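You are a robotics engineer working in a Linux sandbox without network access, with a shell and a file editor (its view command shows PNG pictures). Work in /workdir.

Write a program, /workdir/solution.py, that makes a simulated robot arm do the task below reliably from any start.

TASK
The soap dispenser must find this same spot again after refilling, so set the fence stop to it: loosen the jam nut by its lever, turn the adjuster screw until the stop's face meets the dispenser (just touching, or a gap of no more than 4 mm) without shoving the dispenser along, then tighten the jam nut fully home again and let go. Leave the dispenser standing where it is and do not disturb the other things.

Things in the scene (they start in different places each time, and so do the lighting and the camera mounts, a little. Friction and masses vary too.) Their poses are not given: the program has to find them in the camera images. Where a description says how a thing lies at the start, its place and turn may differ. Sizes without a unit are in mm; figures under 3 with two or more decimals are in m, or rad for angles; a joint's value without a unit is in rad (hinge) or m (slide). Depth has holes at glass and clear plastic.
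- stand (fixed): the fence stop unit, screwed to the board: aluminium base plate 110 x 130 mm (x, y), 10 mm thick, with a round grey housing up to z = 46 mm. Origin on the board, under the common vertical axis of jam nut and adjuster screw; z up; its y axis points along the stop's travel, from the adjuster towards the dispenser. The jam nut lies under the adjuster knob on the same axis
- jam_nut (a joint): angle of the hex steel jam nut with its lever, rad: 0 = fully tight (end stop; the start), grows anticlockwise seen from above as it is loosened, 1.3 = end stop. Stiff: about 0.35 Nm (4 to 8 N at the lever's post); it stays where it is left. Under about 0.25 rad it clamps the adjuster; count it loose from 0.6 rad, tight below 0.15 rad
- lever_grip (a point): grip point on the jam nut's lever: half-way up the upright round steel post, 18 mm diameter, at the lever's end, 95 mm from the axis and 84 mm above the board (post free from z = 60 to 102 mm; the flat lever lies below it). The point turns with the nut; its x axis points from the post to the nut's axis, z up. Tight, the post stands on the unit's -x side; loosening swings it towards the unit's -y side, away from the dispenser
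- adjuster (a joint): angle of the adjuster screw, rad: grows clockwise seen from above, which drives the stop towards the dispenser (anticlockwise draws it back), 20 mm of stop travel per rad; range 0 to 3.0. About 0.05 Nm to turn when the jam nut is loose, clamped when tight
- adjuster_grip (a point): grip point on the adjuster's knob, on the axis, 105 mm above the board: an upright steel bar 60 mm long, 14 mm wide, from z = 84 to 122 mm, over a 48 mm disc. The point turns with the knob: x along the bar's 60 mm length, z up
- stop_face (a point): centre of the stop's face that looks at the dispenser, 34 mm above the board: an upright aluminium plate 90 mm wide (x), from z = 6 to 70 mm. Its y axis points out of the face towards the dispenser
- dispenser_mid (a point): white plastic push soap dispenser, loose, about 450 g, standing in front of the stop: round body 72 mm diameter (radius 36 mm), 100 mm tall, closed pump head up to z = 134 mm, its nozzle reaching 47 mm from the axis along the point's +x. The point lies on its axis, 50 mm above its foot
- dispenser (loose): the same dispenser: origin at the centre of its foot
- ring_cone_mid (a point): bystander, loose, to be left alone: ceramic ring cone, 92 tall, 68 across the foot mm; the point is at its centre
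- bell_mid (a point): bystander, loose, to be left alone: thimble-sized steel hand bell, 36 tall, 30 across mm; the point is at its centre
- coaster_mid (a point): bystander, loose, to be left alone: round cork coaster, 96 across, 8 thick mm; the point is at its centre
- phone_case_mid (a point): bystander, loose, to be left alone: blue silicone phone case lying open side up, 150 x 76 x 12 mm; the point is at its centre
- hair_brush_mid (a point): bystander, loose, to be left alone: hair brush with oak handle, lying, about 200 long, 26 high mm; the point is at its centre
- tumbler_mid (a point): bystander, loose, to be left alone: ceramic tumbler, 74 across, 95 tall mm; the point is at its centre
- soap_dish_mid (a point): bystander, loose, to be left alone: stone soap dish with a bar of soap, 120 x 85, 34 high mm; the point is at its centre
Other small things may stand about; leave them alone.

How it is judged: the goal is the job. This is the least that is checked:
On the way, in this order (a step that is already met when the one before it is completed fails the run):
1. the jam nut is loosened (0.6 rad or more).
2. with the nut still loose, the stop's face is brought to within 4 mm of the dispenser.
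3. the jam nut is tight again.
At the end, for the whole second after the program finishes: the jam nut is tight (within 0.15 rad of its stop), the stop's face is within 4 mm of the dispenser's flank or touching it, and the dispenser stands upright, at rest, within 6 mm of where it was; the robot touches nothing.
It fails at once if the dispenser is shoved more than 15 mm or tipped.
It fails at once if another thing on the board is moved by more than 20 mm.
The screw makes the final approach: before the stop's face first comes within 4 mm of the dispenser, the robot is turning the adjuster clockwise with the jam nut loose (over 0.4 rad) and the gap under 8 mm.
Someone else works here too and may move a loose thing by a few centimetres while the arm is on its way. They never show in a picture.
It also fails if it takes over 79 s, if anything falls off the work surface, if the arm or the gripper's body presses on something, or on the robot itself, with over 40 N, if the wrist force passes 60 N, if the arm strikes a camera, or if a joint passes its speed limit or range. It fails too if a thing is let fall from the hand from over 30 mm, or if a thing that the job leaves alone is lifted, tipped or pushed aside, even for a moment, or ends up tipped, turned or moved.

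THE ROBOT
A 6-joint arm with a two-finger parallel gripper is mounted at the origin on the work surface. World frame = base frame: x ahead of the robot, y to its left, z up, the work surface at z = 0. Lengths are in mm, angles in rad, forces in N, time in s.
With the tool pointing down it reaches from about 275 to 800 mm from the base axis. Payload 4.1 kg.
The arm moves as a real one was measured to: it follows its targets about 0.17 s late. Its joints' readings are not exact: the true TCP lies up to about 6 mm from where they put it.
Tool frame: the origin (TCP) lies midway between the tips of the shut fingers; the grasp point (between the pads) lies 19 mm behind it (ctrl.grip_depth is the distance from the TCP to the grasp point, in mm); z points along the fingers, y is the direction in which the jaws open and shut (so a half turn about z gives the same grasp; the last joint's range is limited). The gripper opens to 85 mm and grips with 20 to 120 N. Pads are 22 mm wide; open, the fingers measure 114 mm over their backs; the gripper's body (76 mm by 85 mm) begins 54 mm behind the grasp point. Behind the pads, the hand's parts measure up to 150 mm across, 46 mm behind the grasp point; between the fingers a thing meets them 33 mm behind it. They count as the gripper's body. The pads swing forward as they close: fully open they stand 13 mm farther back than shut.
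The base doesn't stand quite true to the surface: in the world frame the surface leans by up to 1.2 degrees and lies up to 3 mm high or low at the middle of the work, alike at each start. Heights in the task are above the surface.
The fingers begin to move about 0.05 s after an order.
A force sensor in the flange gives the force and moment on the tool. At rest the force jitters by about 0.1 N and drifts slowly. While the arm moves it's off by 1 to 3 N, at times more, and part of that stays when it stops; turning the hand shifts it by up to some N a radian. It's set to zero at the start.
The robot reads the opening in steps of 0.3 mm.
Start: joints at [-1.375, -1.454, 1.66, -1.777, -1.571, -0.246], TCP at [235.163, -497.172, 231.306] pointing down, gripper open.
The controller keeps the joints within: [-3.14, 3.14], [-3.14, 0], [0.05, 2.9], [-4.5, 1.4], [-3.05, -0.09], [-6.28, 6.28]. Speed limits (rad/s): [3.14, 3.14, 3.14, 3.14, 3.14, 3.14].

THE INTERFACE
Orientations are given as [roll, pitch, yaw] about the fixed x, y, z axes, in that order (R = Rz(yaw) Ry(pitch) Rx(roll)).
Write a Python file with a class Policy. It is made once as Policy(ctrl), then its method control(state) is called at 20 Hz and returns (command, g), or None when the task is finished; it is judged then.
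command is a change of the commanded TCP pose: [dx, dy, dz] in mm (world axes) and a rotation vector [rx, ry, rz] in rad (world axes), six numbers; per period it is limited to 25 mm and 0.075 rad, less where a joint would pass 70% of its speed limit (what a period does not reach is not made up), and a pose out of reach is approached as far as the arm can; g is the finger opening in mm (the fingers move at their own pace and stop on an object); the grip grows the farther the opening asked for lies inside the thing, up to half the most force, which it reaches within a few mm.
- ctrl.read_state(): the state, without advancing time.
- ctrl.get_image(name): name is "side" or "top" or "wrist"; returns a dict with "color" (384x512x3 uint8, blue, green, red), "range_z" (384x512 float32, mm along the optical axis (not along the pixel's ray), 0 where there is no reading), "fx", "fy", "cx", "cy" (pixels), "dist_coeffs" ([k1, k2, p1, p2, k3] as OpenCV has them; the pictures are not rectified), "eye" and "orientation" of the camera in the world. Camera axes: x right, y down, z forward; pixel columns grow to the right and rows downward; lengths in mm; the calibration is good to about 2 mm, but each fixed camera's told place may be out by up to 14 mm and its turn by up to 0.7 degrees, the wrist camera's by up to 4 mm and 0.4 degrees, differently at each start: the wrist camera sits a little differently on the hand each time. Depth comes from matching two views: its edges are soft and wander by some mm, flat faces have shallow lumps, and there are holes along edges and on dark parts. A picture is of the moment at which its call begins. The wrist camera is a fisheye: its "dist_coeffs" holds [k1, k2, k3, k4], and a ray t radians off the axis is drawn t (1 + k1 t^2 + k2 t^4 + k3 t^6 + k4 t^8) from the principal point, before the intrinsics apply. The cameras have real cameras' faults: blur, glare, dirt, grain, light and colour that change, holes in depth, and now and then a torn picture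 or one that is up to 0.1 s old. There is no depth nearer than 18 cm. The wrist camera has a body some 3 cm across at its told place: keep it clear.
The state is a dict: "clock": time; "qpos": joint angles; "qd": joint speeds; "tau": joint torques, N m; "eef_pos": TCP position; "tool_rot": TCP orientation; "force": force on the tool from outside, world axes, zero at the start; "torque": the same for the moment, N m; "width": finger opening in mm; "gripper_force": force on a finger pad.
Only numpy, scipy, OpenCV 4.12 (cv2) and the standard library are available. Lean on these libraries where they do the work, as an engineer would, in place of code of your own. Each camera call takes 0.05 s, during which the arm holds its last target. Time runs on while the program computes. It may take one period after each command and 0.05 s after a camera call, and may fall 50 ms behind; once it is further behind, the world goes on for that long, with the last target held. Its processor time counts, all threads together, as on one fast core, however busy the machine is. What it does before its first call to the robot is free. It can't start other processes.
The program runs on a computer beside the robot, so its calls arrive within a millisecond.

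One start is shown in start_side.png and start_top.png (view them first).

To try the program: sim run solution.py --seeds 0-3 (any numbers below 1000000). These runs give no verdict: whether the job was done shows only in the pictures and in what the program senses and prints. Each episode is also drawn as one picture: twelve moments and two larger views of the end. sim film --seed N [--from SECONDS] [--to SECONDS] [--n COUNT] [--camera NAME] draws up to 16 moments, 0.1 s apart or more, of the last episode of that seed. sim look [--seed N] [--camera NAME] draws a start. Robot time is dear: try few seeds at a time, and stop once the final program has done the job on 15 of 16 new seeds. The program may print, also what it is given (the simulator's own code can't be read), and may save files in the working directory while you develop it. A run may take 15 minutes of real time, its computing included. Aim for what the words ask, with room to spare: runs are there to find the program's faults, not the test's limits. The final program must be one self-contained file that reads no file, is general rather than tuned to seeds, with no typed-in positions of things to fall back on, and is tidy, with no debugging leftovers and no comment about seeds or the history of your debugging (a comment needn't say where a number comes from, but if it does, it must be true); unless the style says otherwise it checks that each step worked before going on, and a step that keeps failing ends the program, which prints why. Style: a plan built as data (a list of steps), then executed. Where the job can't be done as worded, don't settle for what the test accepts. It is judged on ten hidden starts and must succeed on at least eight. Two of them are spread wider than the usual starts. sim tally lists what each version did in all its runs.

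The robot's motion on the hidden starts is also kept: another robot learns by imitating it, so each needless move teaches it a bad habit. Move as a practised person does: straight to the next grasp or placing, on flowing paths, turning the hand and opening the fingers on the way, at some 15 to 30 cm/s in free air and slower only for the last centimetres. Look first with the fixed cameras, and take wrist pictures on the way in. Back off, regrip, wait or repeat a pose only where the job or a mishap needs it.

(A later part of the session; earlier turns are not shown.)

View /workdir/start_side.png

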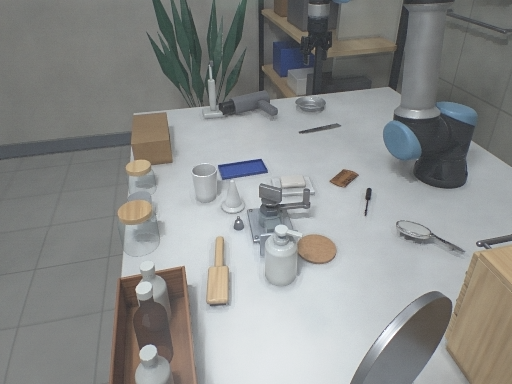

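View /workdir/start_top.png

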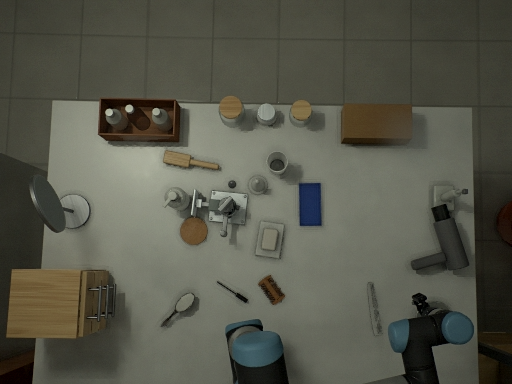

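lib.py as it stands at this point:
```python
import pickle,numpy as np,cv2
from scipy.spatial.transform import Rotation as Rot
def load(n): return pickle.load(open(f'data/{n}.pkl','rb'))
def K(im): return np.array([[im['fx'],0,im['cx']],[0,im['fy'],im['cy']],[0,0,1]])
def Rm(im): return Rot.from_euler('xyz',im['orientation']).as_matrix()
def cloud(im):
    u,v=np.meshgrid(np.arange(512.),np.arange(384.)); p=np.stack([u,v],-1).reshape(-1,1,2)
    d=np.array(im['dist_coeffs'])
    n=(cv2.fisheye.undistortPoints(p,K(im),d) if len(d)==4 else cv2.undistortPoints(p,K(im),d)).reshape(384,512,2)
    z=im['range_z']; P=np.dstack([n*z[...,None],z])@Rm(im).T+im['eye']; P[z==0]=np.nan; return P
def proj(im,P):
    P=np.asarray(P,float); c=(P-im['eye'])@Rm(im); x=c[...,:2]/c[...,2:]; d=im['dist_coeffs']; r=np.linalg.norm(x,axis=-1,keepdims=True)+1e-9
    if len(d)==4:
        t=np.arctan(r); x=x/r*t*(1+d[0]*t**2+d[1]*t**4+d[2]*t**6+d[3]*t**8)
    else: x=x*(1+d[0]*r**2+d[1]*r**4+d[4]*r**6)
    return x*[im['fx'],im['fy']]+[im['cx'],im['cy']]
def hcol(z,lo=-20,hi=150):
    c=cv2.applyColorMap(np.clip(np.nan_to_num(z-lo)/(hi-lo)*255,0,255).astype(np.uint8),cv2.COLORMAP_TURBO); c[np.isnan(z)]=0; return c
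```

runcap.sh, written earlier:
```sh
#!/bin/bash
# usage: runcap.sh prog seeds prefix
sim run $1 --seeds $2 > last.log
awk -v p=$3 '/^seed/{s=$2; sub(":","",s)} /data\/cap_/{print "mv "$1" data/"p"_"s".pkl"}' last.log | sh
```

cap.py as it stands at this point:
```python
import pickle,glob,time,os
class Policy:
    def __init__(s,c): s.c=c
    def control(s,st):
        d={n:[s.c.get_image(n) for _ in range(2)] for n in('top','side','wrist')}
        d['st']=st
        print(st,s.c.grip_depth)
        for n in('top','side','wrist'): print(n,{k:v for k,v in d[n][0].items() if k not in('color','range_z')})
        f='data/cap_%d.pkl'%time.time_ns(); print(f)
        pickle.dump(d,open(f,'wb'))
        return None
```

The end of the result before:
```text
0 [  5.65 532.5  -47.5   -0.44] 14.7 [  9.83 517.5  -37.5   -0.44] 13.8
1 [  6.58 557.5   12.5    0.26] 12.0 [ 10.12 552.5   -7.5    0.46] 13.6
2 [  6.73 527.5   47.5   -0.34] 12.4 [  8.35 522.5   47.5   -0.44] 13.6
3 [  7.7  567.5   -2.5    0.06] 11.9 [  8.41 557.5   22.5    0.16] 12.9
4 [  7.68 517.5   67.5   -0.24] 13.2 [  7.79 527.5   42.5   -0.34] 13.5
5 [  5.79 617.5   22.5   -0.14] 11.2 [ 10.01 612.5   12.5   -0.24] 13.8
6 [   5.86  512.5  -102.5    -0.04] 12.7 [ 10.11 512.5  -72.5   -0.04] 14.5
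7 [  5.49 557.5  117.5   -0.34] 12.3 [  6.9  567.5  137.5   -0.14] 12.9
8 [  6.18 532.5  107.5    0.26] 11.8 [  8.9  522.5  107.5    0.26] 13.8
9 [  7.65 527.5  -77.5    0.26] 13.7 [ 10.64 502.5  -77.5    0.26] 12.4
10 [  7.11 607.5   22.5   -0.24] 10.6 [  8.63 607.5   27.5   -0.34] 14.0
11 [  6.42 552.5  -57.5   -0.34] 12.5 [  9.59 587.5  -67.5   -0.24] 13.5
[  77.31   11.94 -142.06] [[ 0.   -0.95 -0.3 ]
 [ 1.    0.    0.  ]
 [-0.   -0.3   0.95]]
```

```bash
cd /workdir; (cat lib.py; sed -n '2,/^if __name/p' coarse.py | head -n -1; cat <<'E'
import time
class Policy:
    def __init__(s,c): s.c=c; s.g=s.run()
    def control(s,st):
        s.st=st; return next(s.g,None)
    def go(s,p,T):
        p=np.array(p,float); p0=s.p.copy(); n=int(T*20)
        for i in range(1,n+1):
            t=i/n; q=p0+(p-p0)*(3*t*t-2*t**3); d=q-s.p; s.p=q
            yield [*d[:3],0,0,d[3]],50
        for i in range(8): yield [0]*6,50
    def run(s):
        s.p=np.r_[s.st['eef_pos'],s.st['tool_rot'][2]]
        b=(find(s.c.get_image('top'))[0]+find(s.c.get_image('side'))[0])/2; _,x,y,a=b
        px,py=x-95*np.cos(a),y-95*np.sin(a); L=[]
        for p,T in(([px,py,220,a],2.5),([px,py,150,a],.7),([x,y,150,a+1.57],1.7),([x,y,150,a+2.6],1.2)):
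            yield from s.go(p,T)
            L.append((s.st,s.c.get_image('wrist'))); yield [0]*6,50
            L.append((s.st,s.c.get_image('wrist')))
        f='data/cap_%d.pkl'%time.time_ns(); print(f); pickle.dump((b,L),open(f,'wb'))
E
) > cap2.py; ./runcap.sh cap2.py 0-2 w; cat last.log
cat > v2.py <<'E'
from lib import *
import sys
rows=[]
for s in sys.argv[1:]:
    b,L=load('w_'+s)
    rows+= [np.hstack([im['color'] for st,im in L[::2]]),np.hstack([hcol(cloud(im)[...,2]) for st,im in L[::2]])]
cv2.imwrite('a.png',np.vstack(rows))
E
python3 v2.py 0 1
```

View /workdir/a.png

```text
seed 0: ran (9.7 s)
  peaks (forces smoothed over 0.04 s; joint_speed as a share of its limit): {'wrist_N': 0.64, 'joint_speed': 0.43}
  printed:
    data/cap_1799187741786690179.pkl
seed 1: ran (9.7 s)
  peaks (forces smoothed over 0.04 s; joint_speed as a share of its limit): {'wrist_N': 0.65, 'joint_speed': 0.4}
  printed:
    data/cap_1799187742655779481.pkl
seed 2: ran (9.7 s)
  peaks (forces smoothed over 0.04 s; joint_speed as a share of its limit): {'wrist_N': 0.65, 'joint_speed': 0.44}
  printed:
    data/cap_1799187742394347344.pkl
seed 0 drawn, picture: /workdir/pics/film_15_0.png
seed 1 drawn, picture: /workdir/pics/film_15_1.png
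seed 2 drawn, picture: /workdir/pics/film_15_2.png
3 run
```

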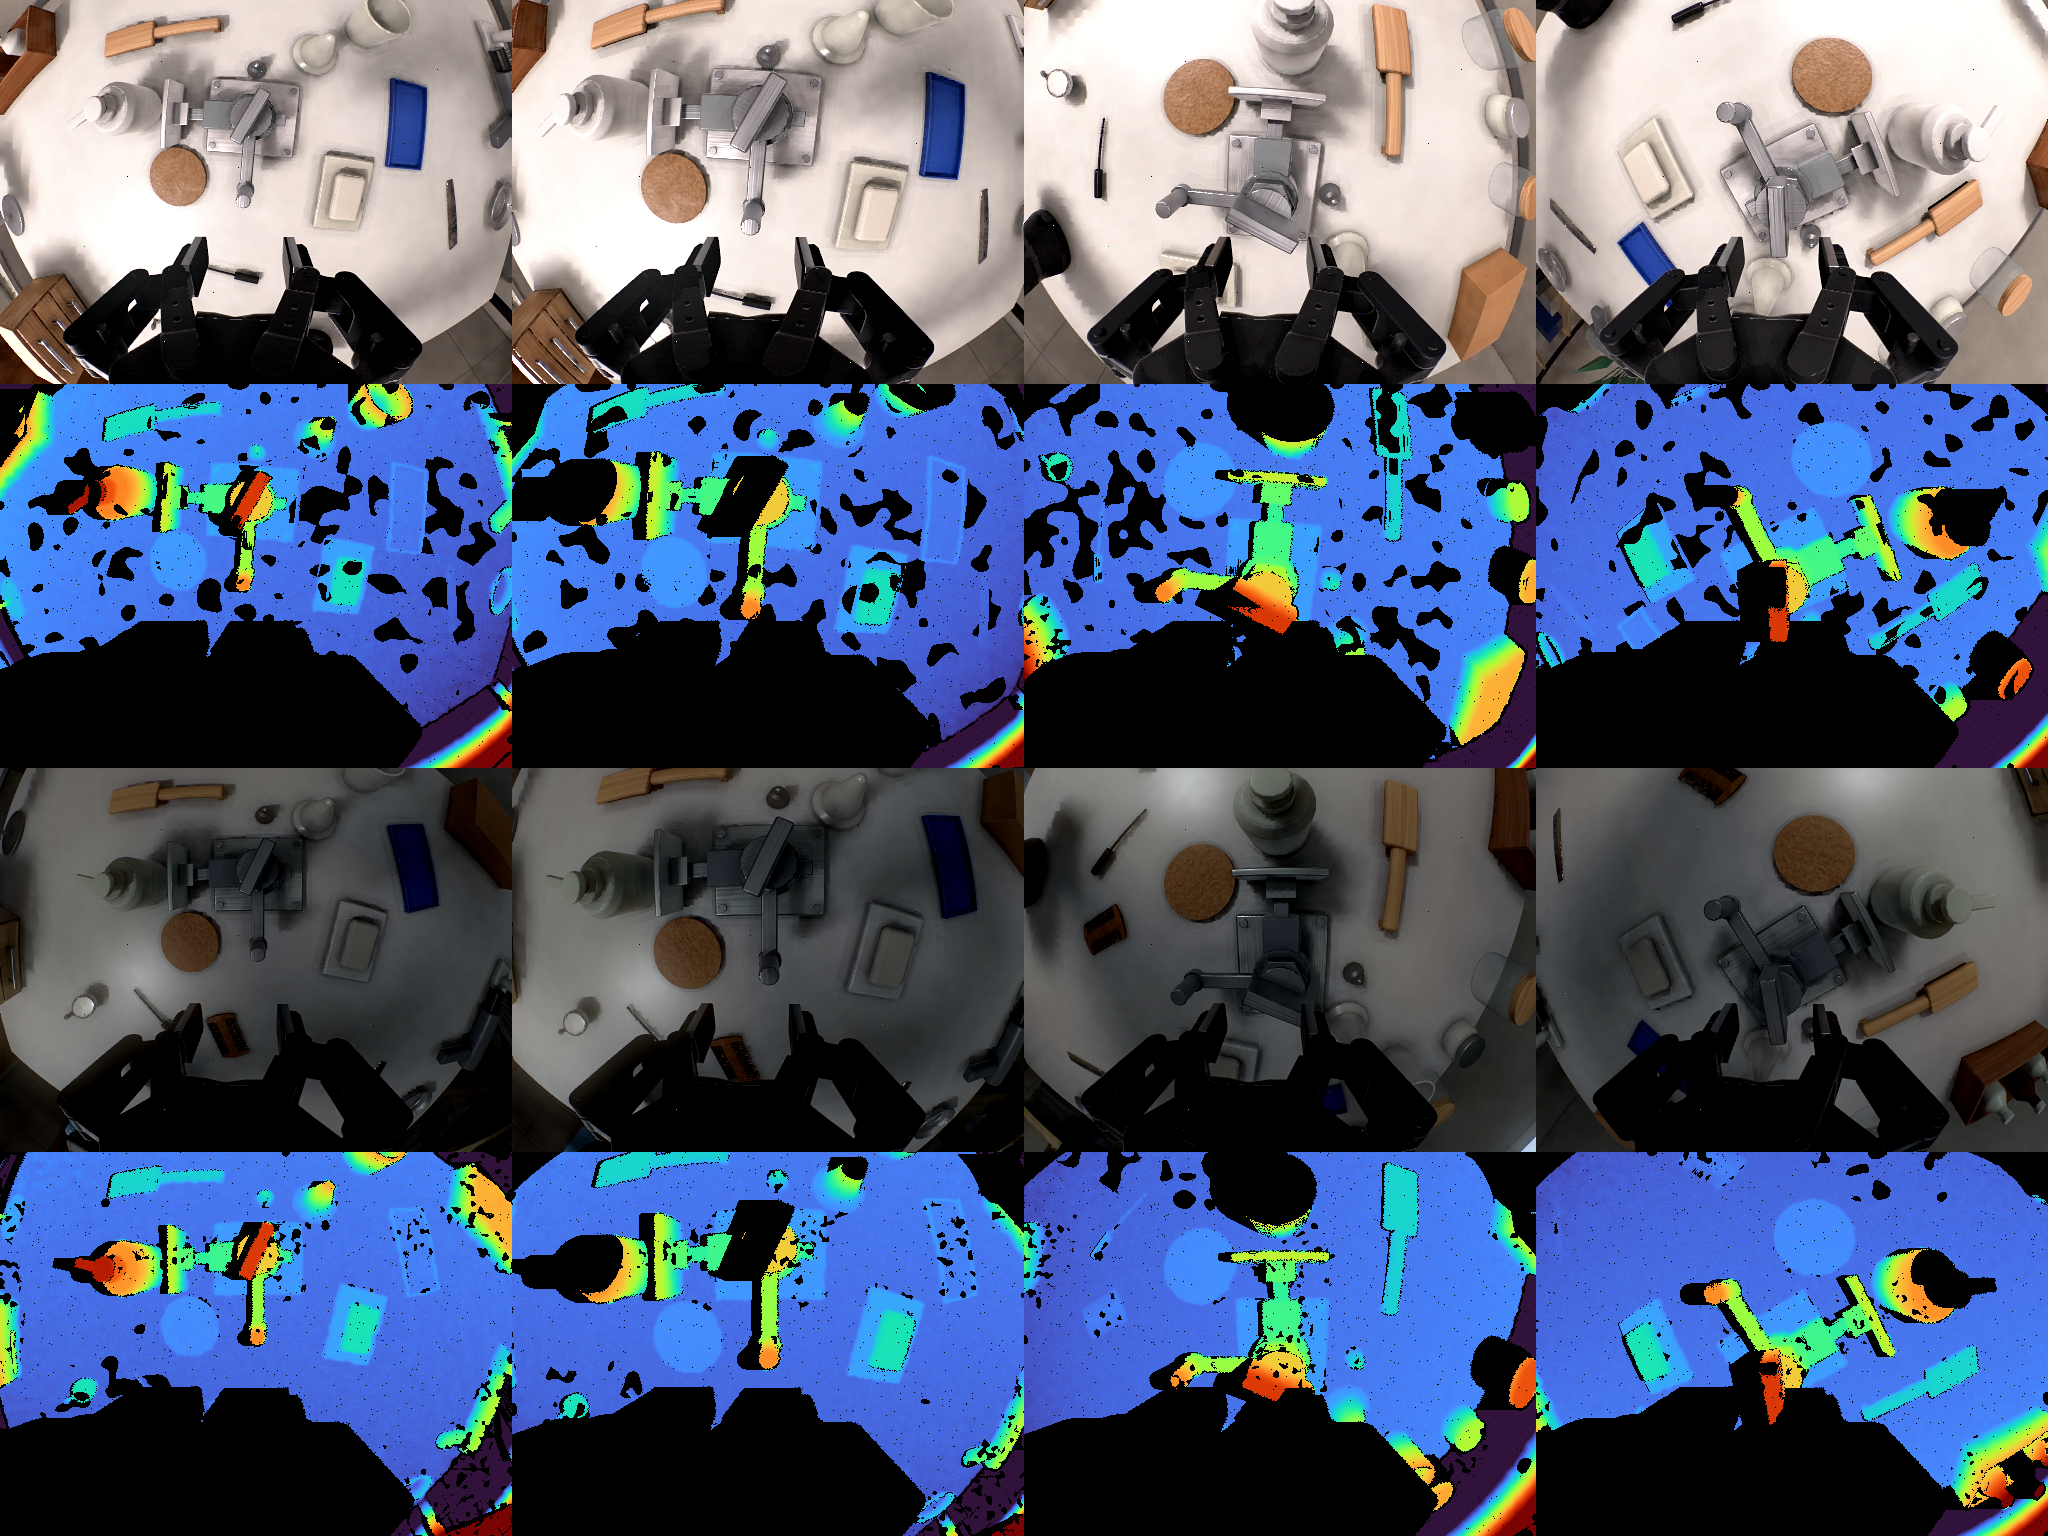

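```bash
cd /workdir; python3 -c "import matplotlib" ; cat > v3.py <<'E'
from lib import *
import sys
def lev(P,c0):
    p=P[np.isfinite(P[...,2])]; p=p[np.hypot(*(p[:,:2]-c0).T)<280]
    q=p[abs(p[:,2])<25][::5]; A=np.c_[q[:,:2]-c0,np.ones(len(q))]; c=np.array([0,0,np.median(q[:,2])])
    for tol in(8,4,2.5,2.5):
        k=abs(q[:,2]-A@c)<tol; c=np.linalg.lstsq(A[k],q[k,2],rcond=None)[0]
    print(c,(q[k,2]-A[k]@c).std())
    R=Rot.from_rotvec([c[1],-c[0],0]).as_matrix()
    return (p-[*c0,c[2]])@R
if __name__=='__main__':
  b,L=load('w_'+sys.argv[1]); cols=[]
  for st,im in (L[0],L[2],L[6]):
    p=lev(cloud(im),b[1:3])@Rot.from_euler('z',b[3]).as_matrix()
    S=3;A=np.zeros((200*S,330*S,3),np.uint8);B=np.zeros((150*S,330*S,3),np.uint8)
    for I in(A,B): I[::10*S]=40;I[:,::10*S]=40; I[:,80*S]=120
    A[130*S]=120
    p=p[(p[:,2]>4)&(p[:,2]<149)&(p[:,0]>-130)&(p[:,0]<69)&(p[:,1]>-80)&(p[:,1]<249)]; p=p[np.argsort(p[:,2])]
    c=hcol(p[:,2][:,None])[:,0]
    for q,k in zip(p,c.tolist()):
        cv2.circle(A,(int((q[1]+80)*S),int((q[0]+130)*S)),1,k,-1); B[int((150-q[2])*S),int((q[1]+80)*S)]=k
    cols.append(np.hstack([A,np.vstack([B,np.zeros((50*S,330*S,3),np.uint8)])]))
  cv2.imwrite('a.png',np.vstack(cols))
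  cv2.imwrite('b.png',np.vstack([cv2.resize(L[2][1]['color'][40:250,10:340],None,fx=4,fy=4,interpolation=cv2.INTER_CUBIC),cv2.resize(L[4][1]['color'][0:260,80:410],None,fx=4,fy=4,interpolation=cv2.INTER_CUBIC)]))
E
python3 v3.py 0
```

View /workdir/a.png

View /workdir/b.png

```text
[0.01465159 0.00745031 4.82077856] 0.9457130518541073
[0.01462653 0.00761887 4.66365761] 0.8763754535727372
[ 1.15647942e-02 -2.94723480e-03  4.67918219e+00] 0.8392987643960359
Traceback (most recent call last):
  File "<string>", line 1, in <module>
    import matplotlib
ModuleNotFoundError: No module named 'matplotlib'
```

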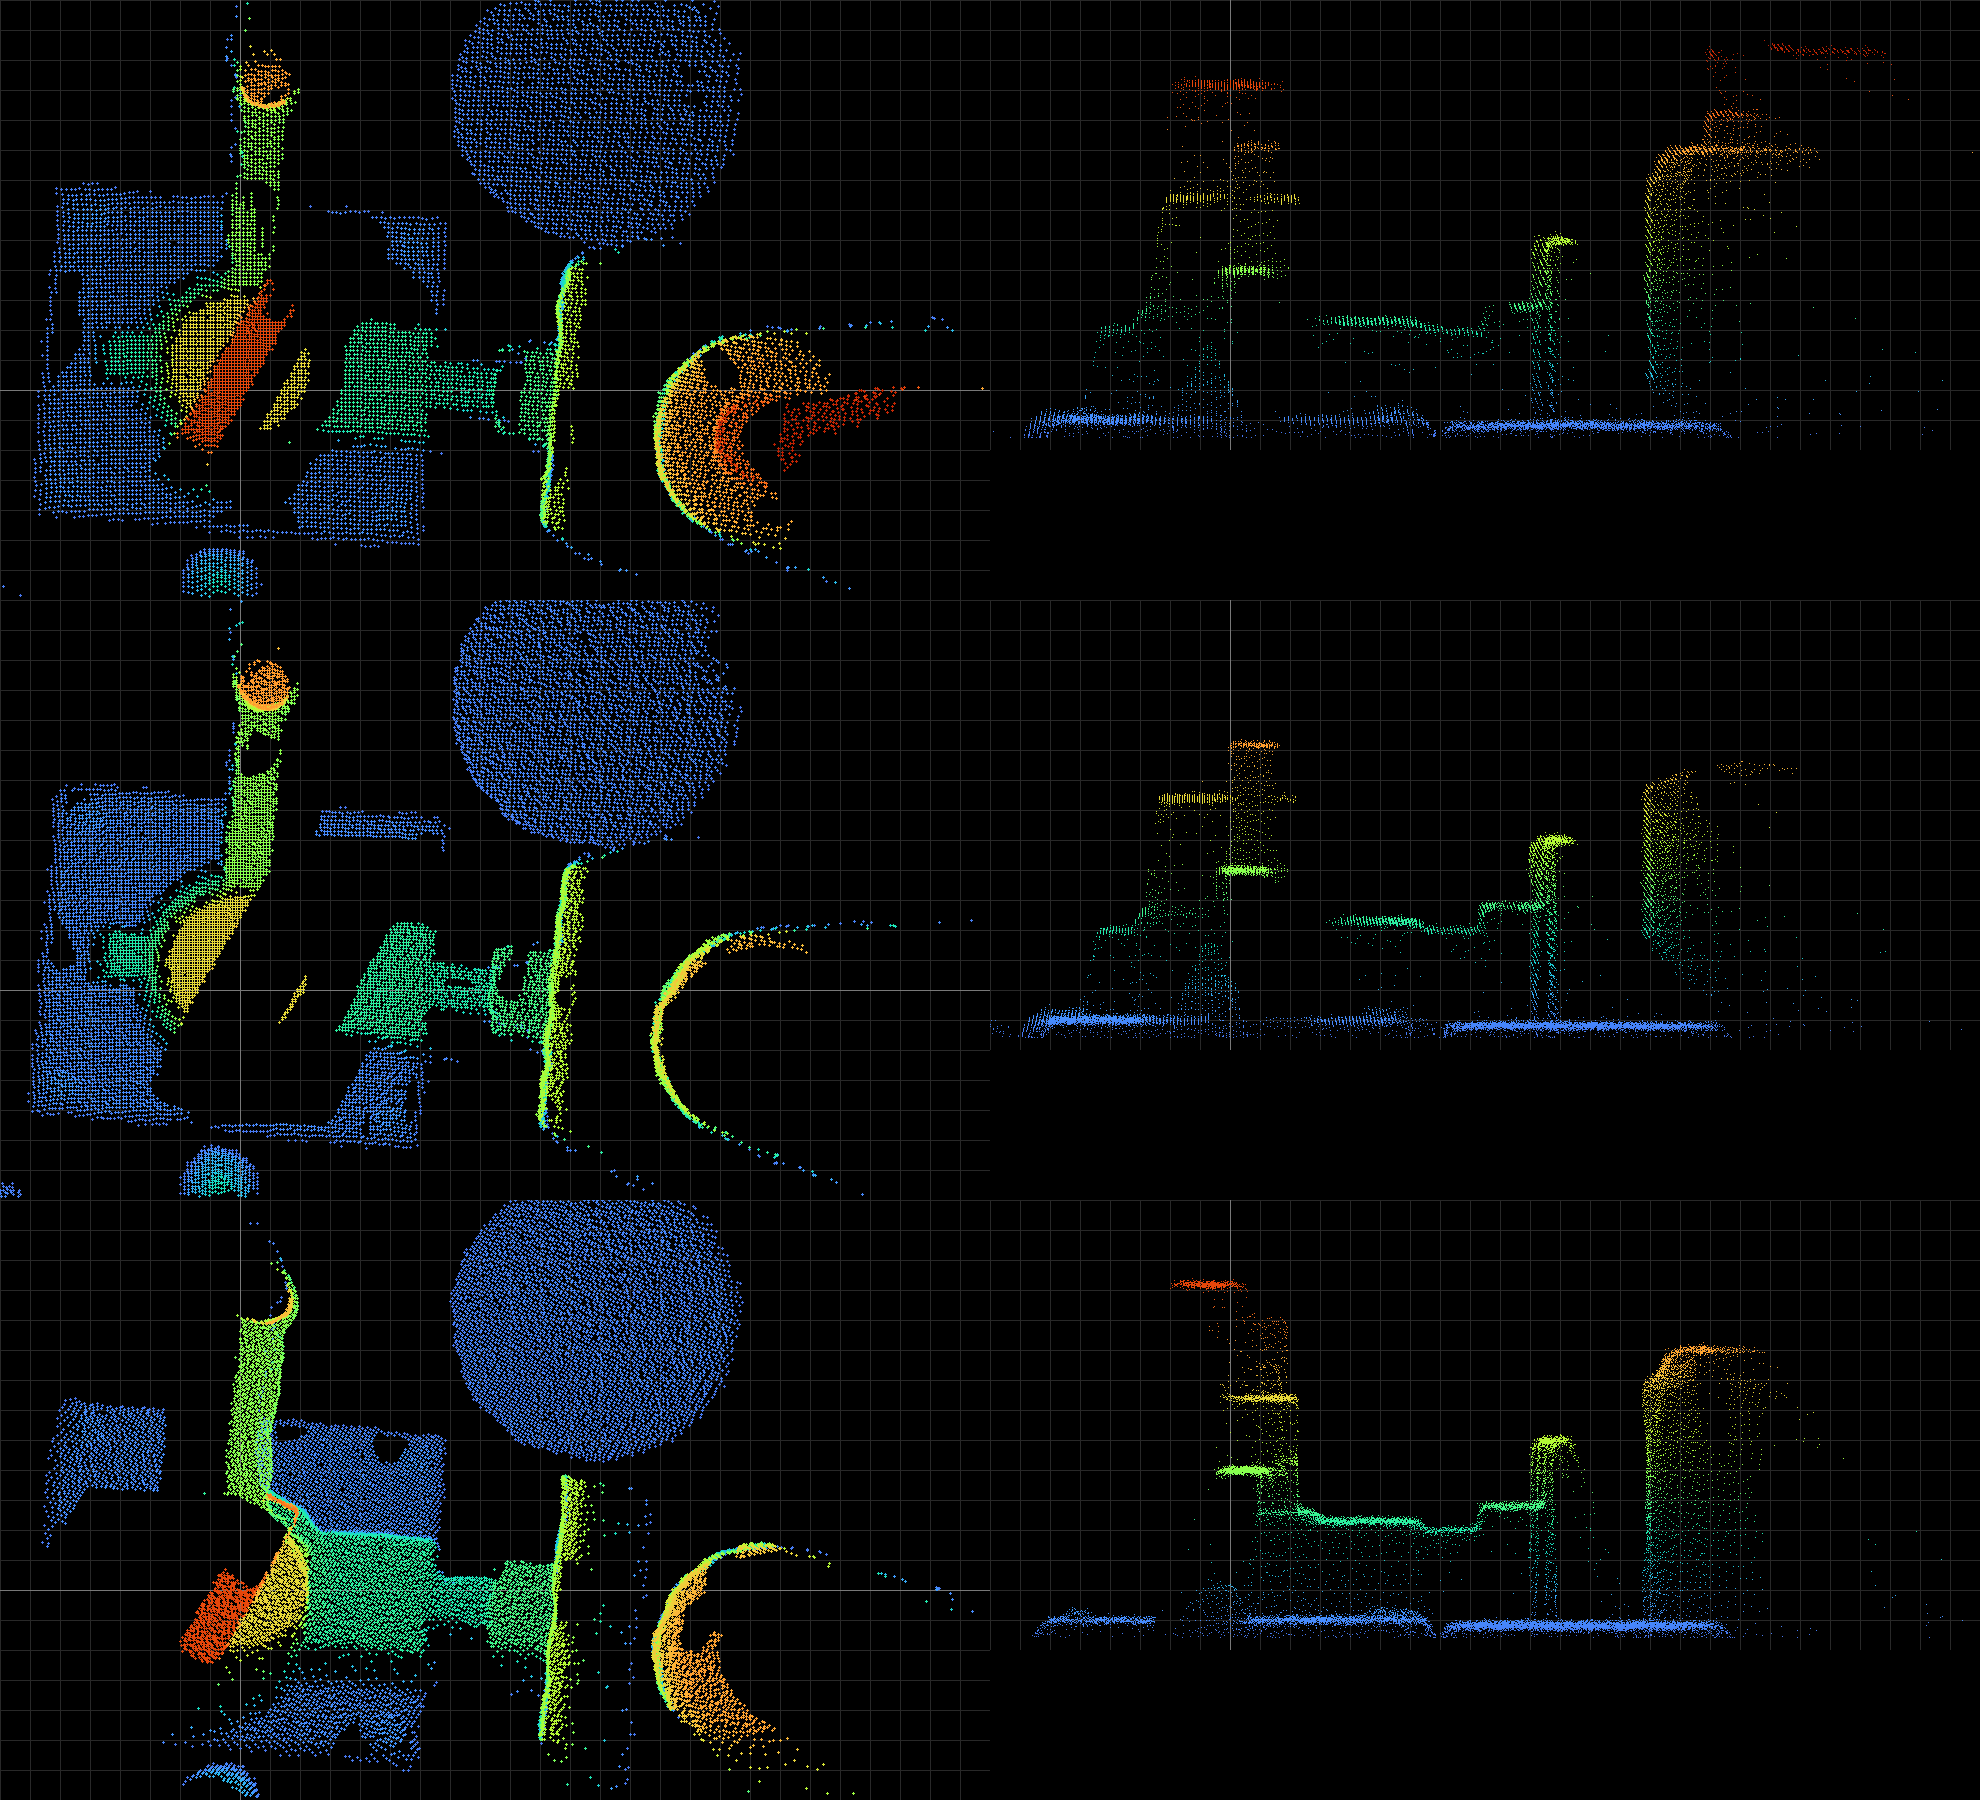

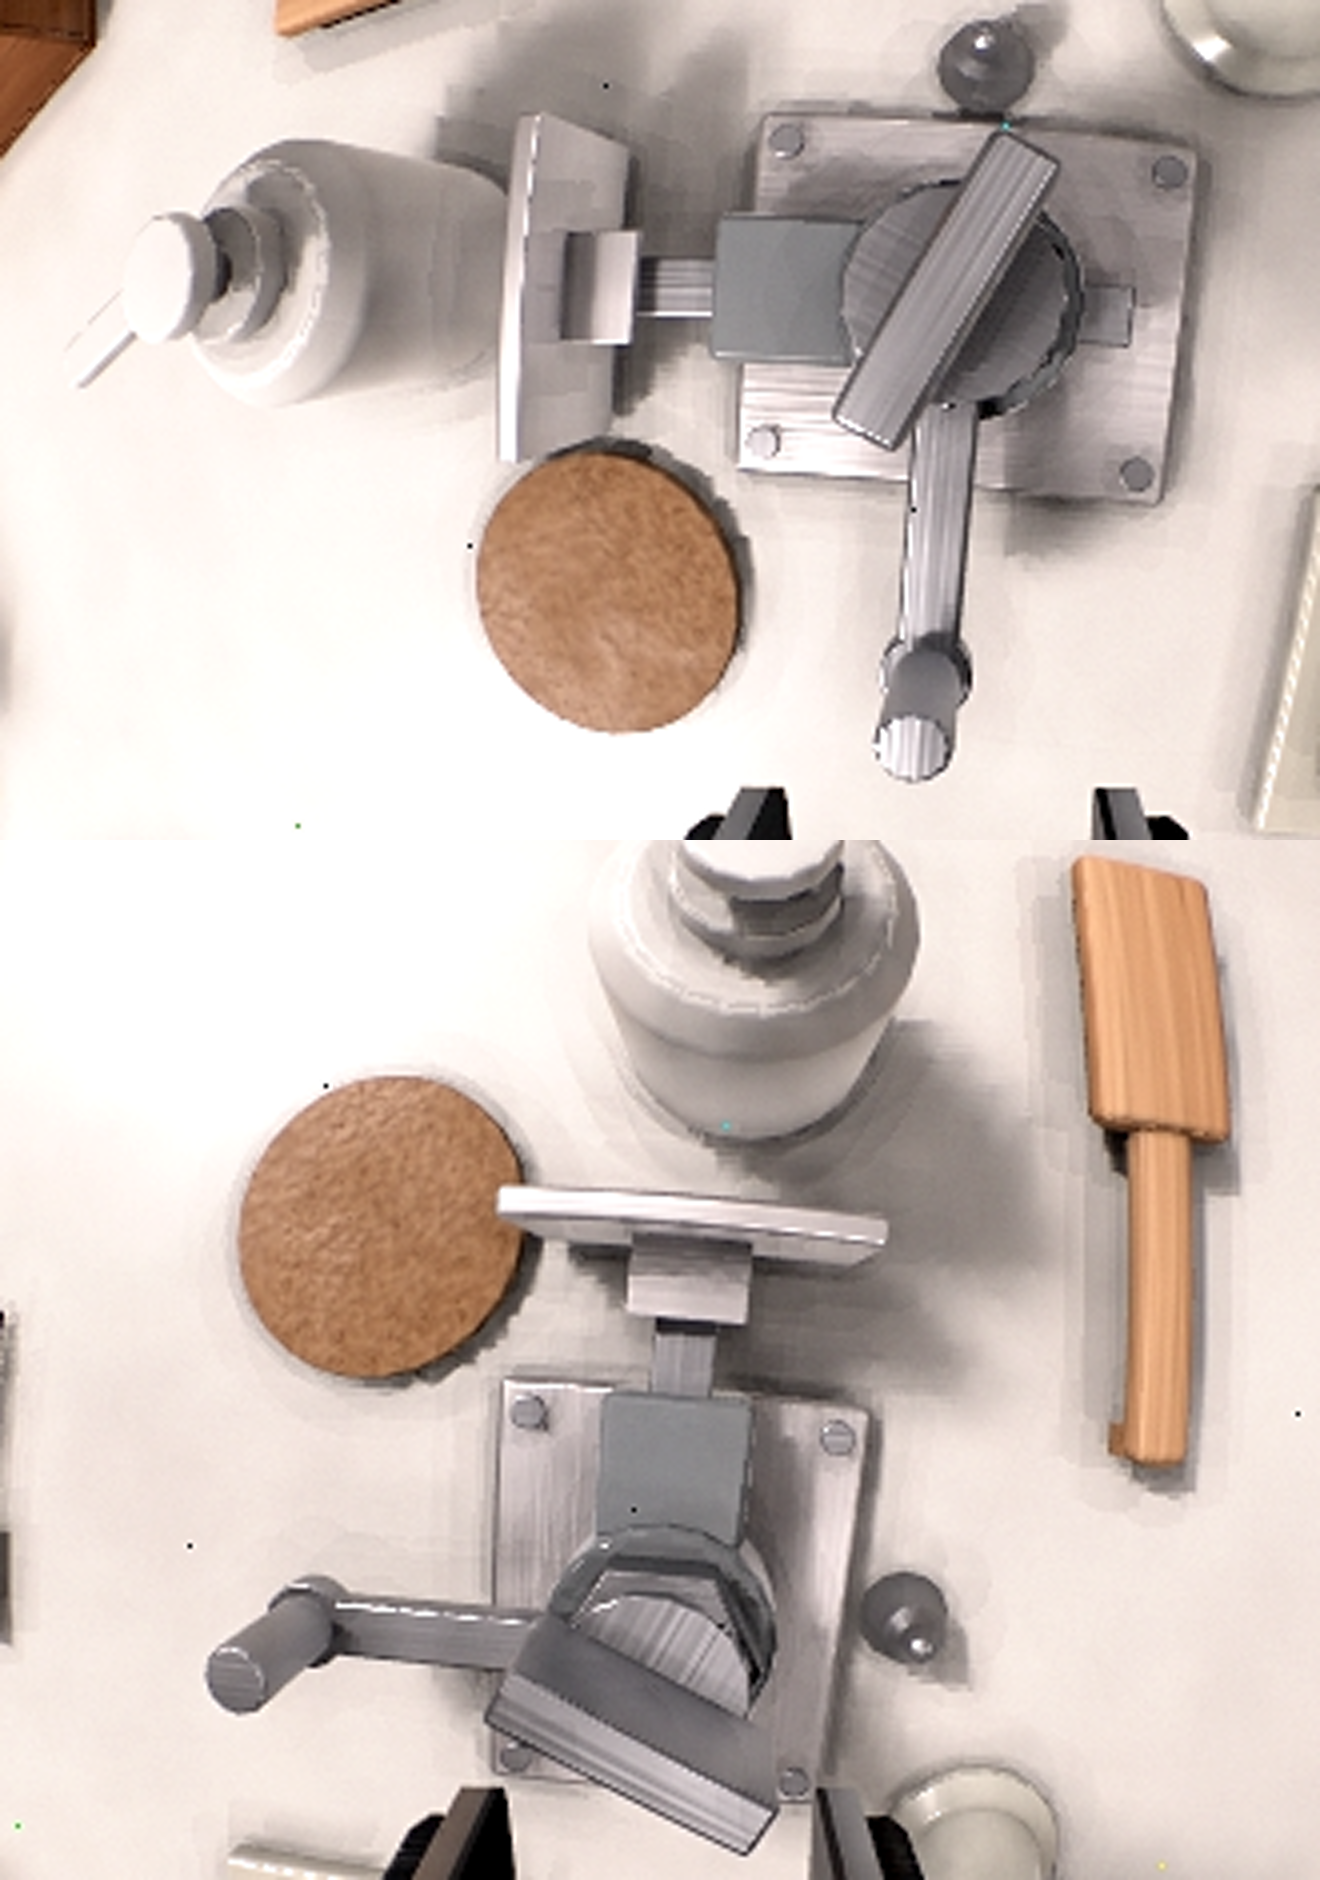

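```bash
cd /workdir; python3 - <<'E'
s=open('cap2.py').read()
s=s.replace("(([px,py,220,a],2.5),([px,py,150,a],.7),([x,y,150,a+1.57],1.7),([x,y,150,a+2.6],1.2))","(([px,py,220,a],2.5),([px-110*np.sin(a),py+110*np.cos(a),165,a],1),([px-200*np.sin(a)-60*np.cos(a),py+200*np.cos(a)-60*np.sin(a),180,a],1),([px-260*np.sin(a)-90*np.cos(a),py+260*np.cos(a)-90*np.sin(a),200,a],1))")
open('cap3.py','w').write(s)
E
./runcap.sh cap3.py 6-7 w; python3 v2.py 6 7
cat > geo.py <<'E'
from v3 import *
from scipy.optimize import least_squares
np.set_printoptions(precision=2,suppress=True,linewidth=200)
def ext(*d):
    d=np.array(d); return np.sqrt((np.maximum(d,0)**2).sum(0))+np.minimum(d.max(0),0)
def sdf(p,q,g):
    c,s=np.cos(q[2]),np.sin(q[2]); X,Y=p[:,0]-q[0],p[:,1]-q[1]; x=c*X+s*Y;y=-s*X+c*Y;z=p[:,2]; r=np.hypot(x,y)
    c,s=np.cos(q[3]),np.sin(q[3]); bx=c*x-s*y; by=s*x+c*y; b=q[4]
    th,gw,gl,hr,lw,bw,bl,rw,R=g
    return np.min([ext(abs(x)-55,abs(y)-65,z-10),ext(r-hr,z-46),ext(abs(x)-gw,-y,y-gl,z-43),ext(abs(x)-rw,b-150-y,y-b,z-40,28-z),ext(abs(x)-bw,b-bl-y,y-b,z-48,20-z),
     ext(abs(x)-45,b-y,y-b-th,z-70),ext(r-24,abs(z-80)-4),ext(r-25,z-60),ext(abs(bx)-30,abs(by)-7,abs(z-103)-19),ext(x,-95-x,abs(y)-lw,abs(z-55)-5),ext(np.hypot(x+95,y)-9,abs(z-76)-26),ext(np.hypot(x-q[5],y-q[6])-R,z-90)],0)
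for s in (0,1,2,6,7):
    b,L=load(f'w_{s}'); q=None
    for st,im in L[::2]:
        import io,contextlib
        with contextlib.redirect_stdout(io.StringIO()): p=lev(cloud(im),b[1:3])@Rot.from_euler('z',b[3]).as_matrix()
        p=p[(p[:,2]>14)&(p[:,0]>-130)&(p[:,0]<69)&(p[:,1]>-60)&(p[:,1]<249)&((p[:,1]<60)|(p[:,2]<85))]
        g=np.array([8,19,65,30,7.5,15,20,8,36.])
        if q is None:
            q=np.array([0,0,0,.5,108,0,175.])
        for f in(10,3,1): q=least_squares(lambda q:sdf(p,q,g),q,loss='cauchy',f_scale=f,x_scale=[1,1,.01,.03,1,1,1]).x
        r=least_squares(lambda v:np.r_[sdf(p,v[:7],v[7:]),(v[7:]-g)*.5],np.r_[q,g],loss='cauchy',f_scale=.6,x_scale='jac').x
        print(s,q,round(q[4]-20*q[3],1),round(q[6]-q[4]-44,2),r[7:])
E
python3 geo.py
```

View /workdir/a.png

```text
0 [ -8.57  -0.42  -0.1    0.41 105.72   7.73 177.03] 97.5 27.31 [ 7.25 18.4  63.06 32.54  6.82 14.44 19.96  6.78 35.64]
0 [ -8.37  -1.25  -0.1    0.44 106.01   6.65 177.62] 97.2 27.62 [ 6.92 19.05 63.99 30.68  6.93 14.13 20.3   6.98 35.67]
0 [ -4.81  -2.34  -0.09   0.44 105.52   8.07 177.05] 96.7 27.53 [ 7.37 19.15 64.44 30.68  7.14 14.49 20.98  7.8  34.94]
0 [ -3.29  -0.52  -0.1    0.41 105.42   7.73 177.01] 97.2 27.59 [ 7.15 19.47 64.08 31.21  7.14 14.79 21.1   7.94 36.27]
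1 [  9.36  -9.1   -0.     0.42  98.56  -5.98 172.36] 90.1 29.79 [ 1.26 18.47 63.73 33.62  6.33 13.87 19.24  6.96 36.34]
1 [  9.34  -9.14  -0.     0.44  98.26  -5.22 171.71] 89.4 29.45 [ 7.19 19.12 64.49 31.72  6.98 13.9  19.69  7.1  35.72]
1 [  9.06 -13.72   0.     0.43 105.86  -4.9  171.53] 97.3 21.67 [ 7.33 19.43 64.61 31.43  7.11 14.63 21.01  7.58 35.76]
1 [ 12.08 -14.98   0.     0.43 105.64  -4.28 172.33] 96.9 22.69 [ 7.77 20.02 63.92 31.4   7.35 14.76 20.71  8.14 36.44]
2 [-14.87 -17.53  -0.1    0.28 134.39  56.19  18.61] 128.9 -159.78 [38.78 19.01 63.57 32.63  6.75 14.99 20.81  7.27 35.14]
2 [-15.15 -18.14  -0.11   0.47 134.85  48.1    4.17] 125.4 -174.68 [38.43 19.65 64.22 32.96  7.15 14.31 20.68  7.33 30.86]
2 [-10.2  -17.83  -0.09   0.26 102.64  61.94  24.69] 97.5 -121.95 [ 7.42 18.67 64.7  31.83  7.59 14.75 21.26  7.72 52.26]
2 [ -8.11 -14.98  -0.09   0.26 102.3   63.03  30.12] 97.1 -116.18 [115.1   19.67  63.9   31.5    7.24  14.72  20.4    7.83  88.79]
6 [  2.54  -2.32  -0.     0.52 107.06  12.64 173.99] 96.6 22.94 [ 7.08 19.22 65.23 30.89  6.73 13.9  20.24  6.75 36.16]
6 [  3.49  -1.84  -0.01   0.51 106.87  11.5  173.66] 96.6 22.8 [ 7.28 18.7  64.51 31.25  8.16 13.77 20.71  7.04 36.19]
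6 [  3.36  -1.32  -0.01   0.49 107.28  11.98 173.52] 97.4 22.24 [ 9.47 19.42 64.95 31.86  8.17 13.87 21.98  8.04 35.84]
6 [  3.9   -0.55  -0.     0.5  106.79  12.42 173.11] 96.7 22.32 [10.22 20.35 65.12 32.11  7.24 61.27 19.34  8.27 36.63]
7 [  1.47   3.18   0.13   0.59 108.75  -4.42 177.16] 97.0 24.4 [31.93 19.62 64.48 31.82  6.59 14.11 20.17  6.7  36.44]
7 [  1.61   3.77   0.12   0.58 108.67  -5.71 176.74] 97.1 24.08 [ 7.09 19.19 64.51 31.83  8.14 13.98 21.56  7.23 35.35]
7 [  1.89   4.26   0.13   0.56 108.42  -4.2  176.46] 97.1 24.04 [ 8.15 20.33 66.27 31.95  8.48 14.07 21.62  7.27 37.25]
7 [  2.05   4.56   0.13   0.61 108.36  -3.84 176.07] 96.1 23.71 [10.59 20.16 65.31 31.91  8.31 13.65 20.99  9.15 36.61]
```

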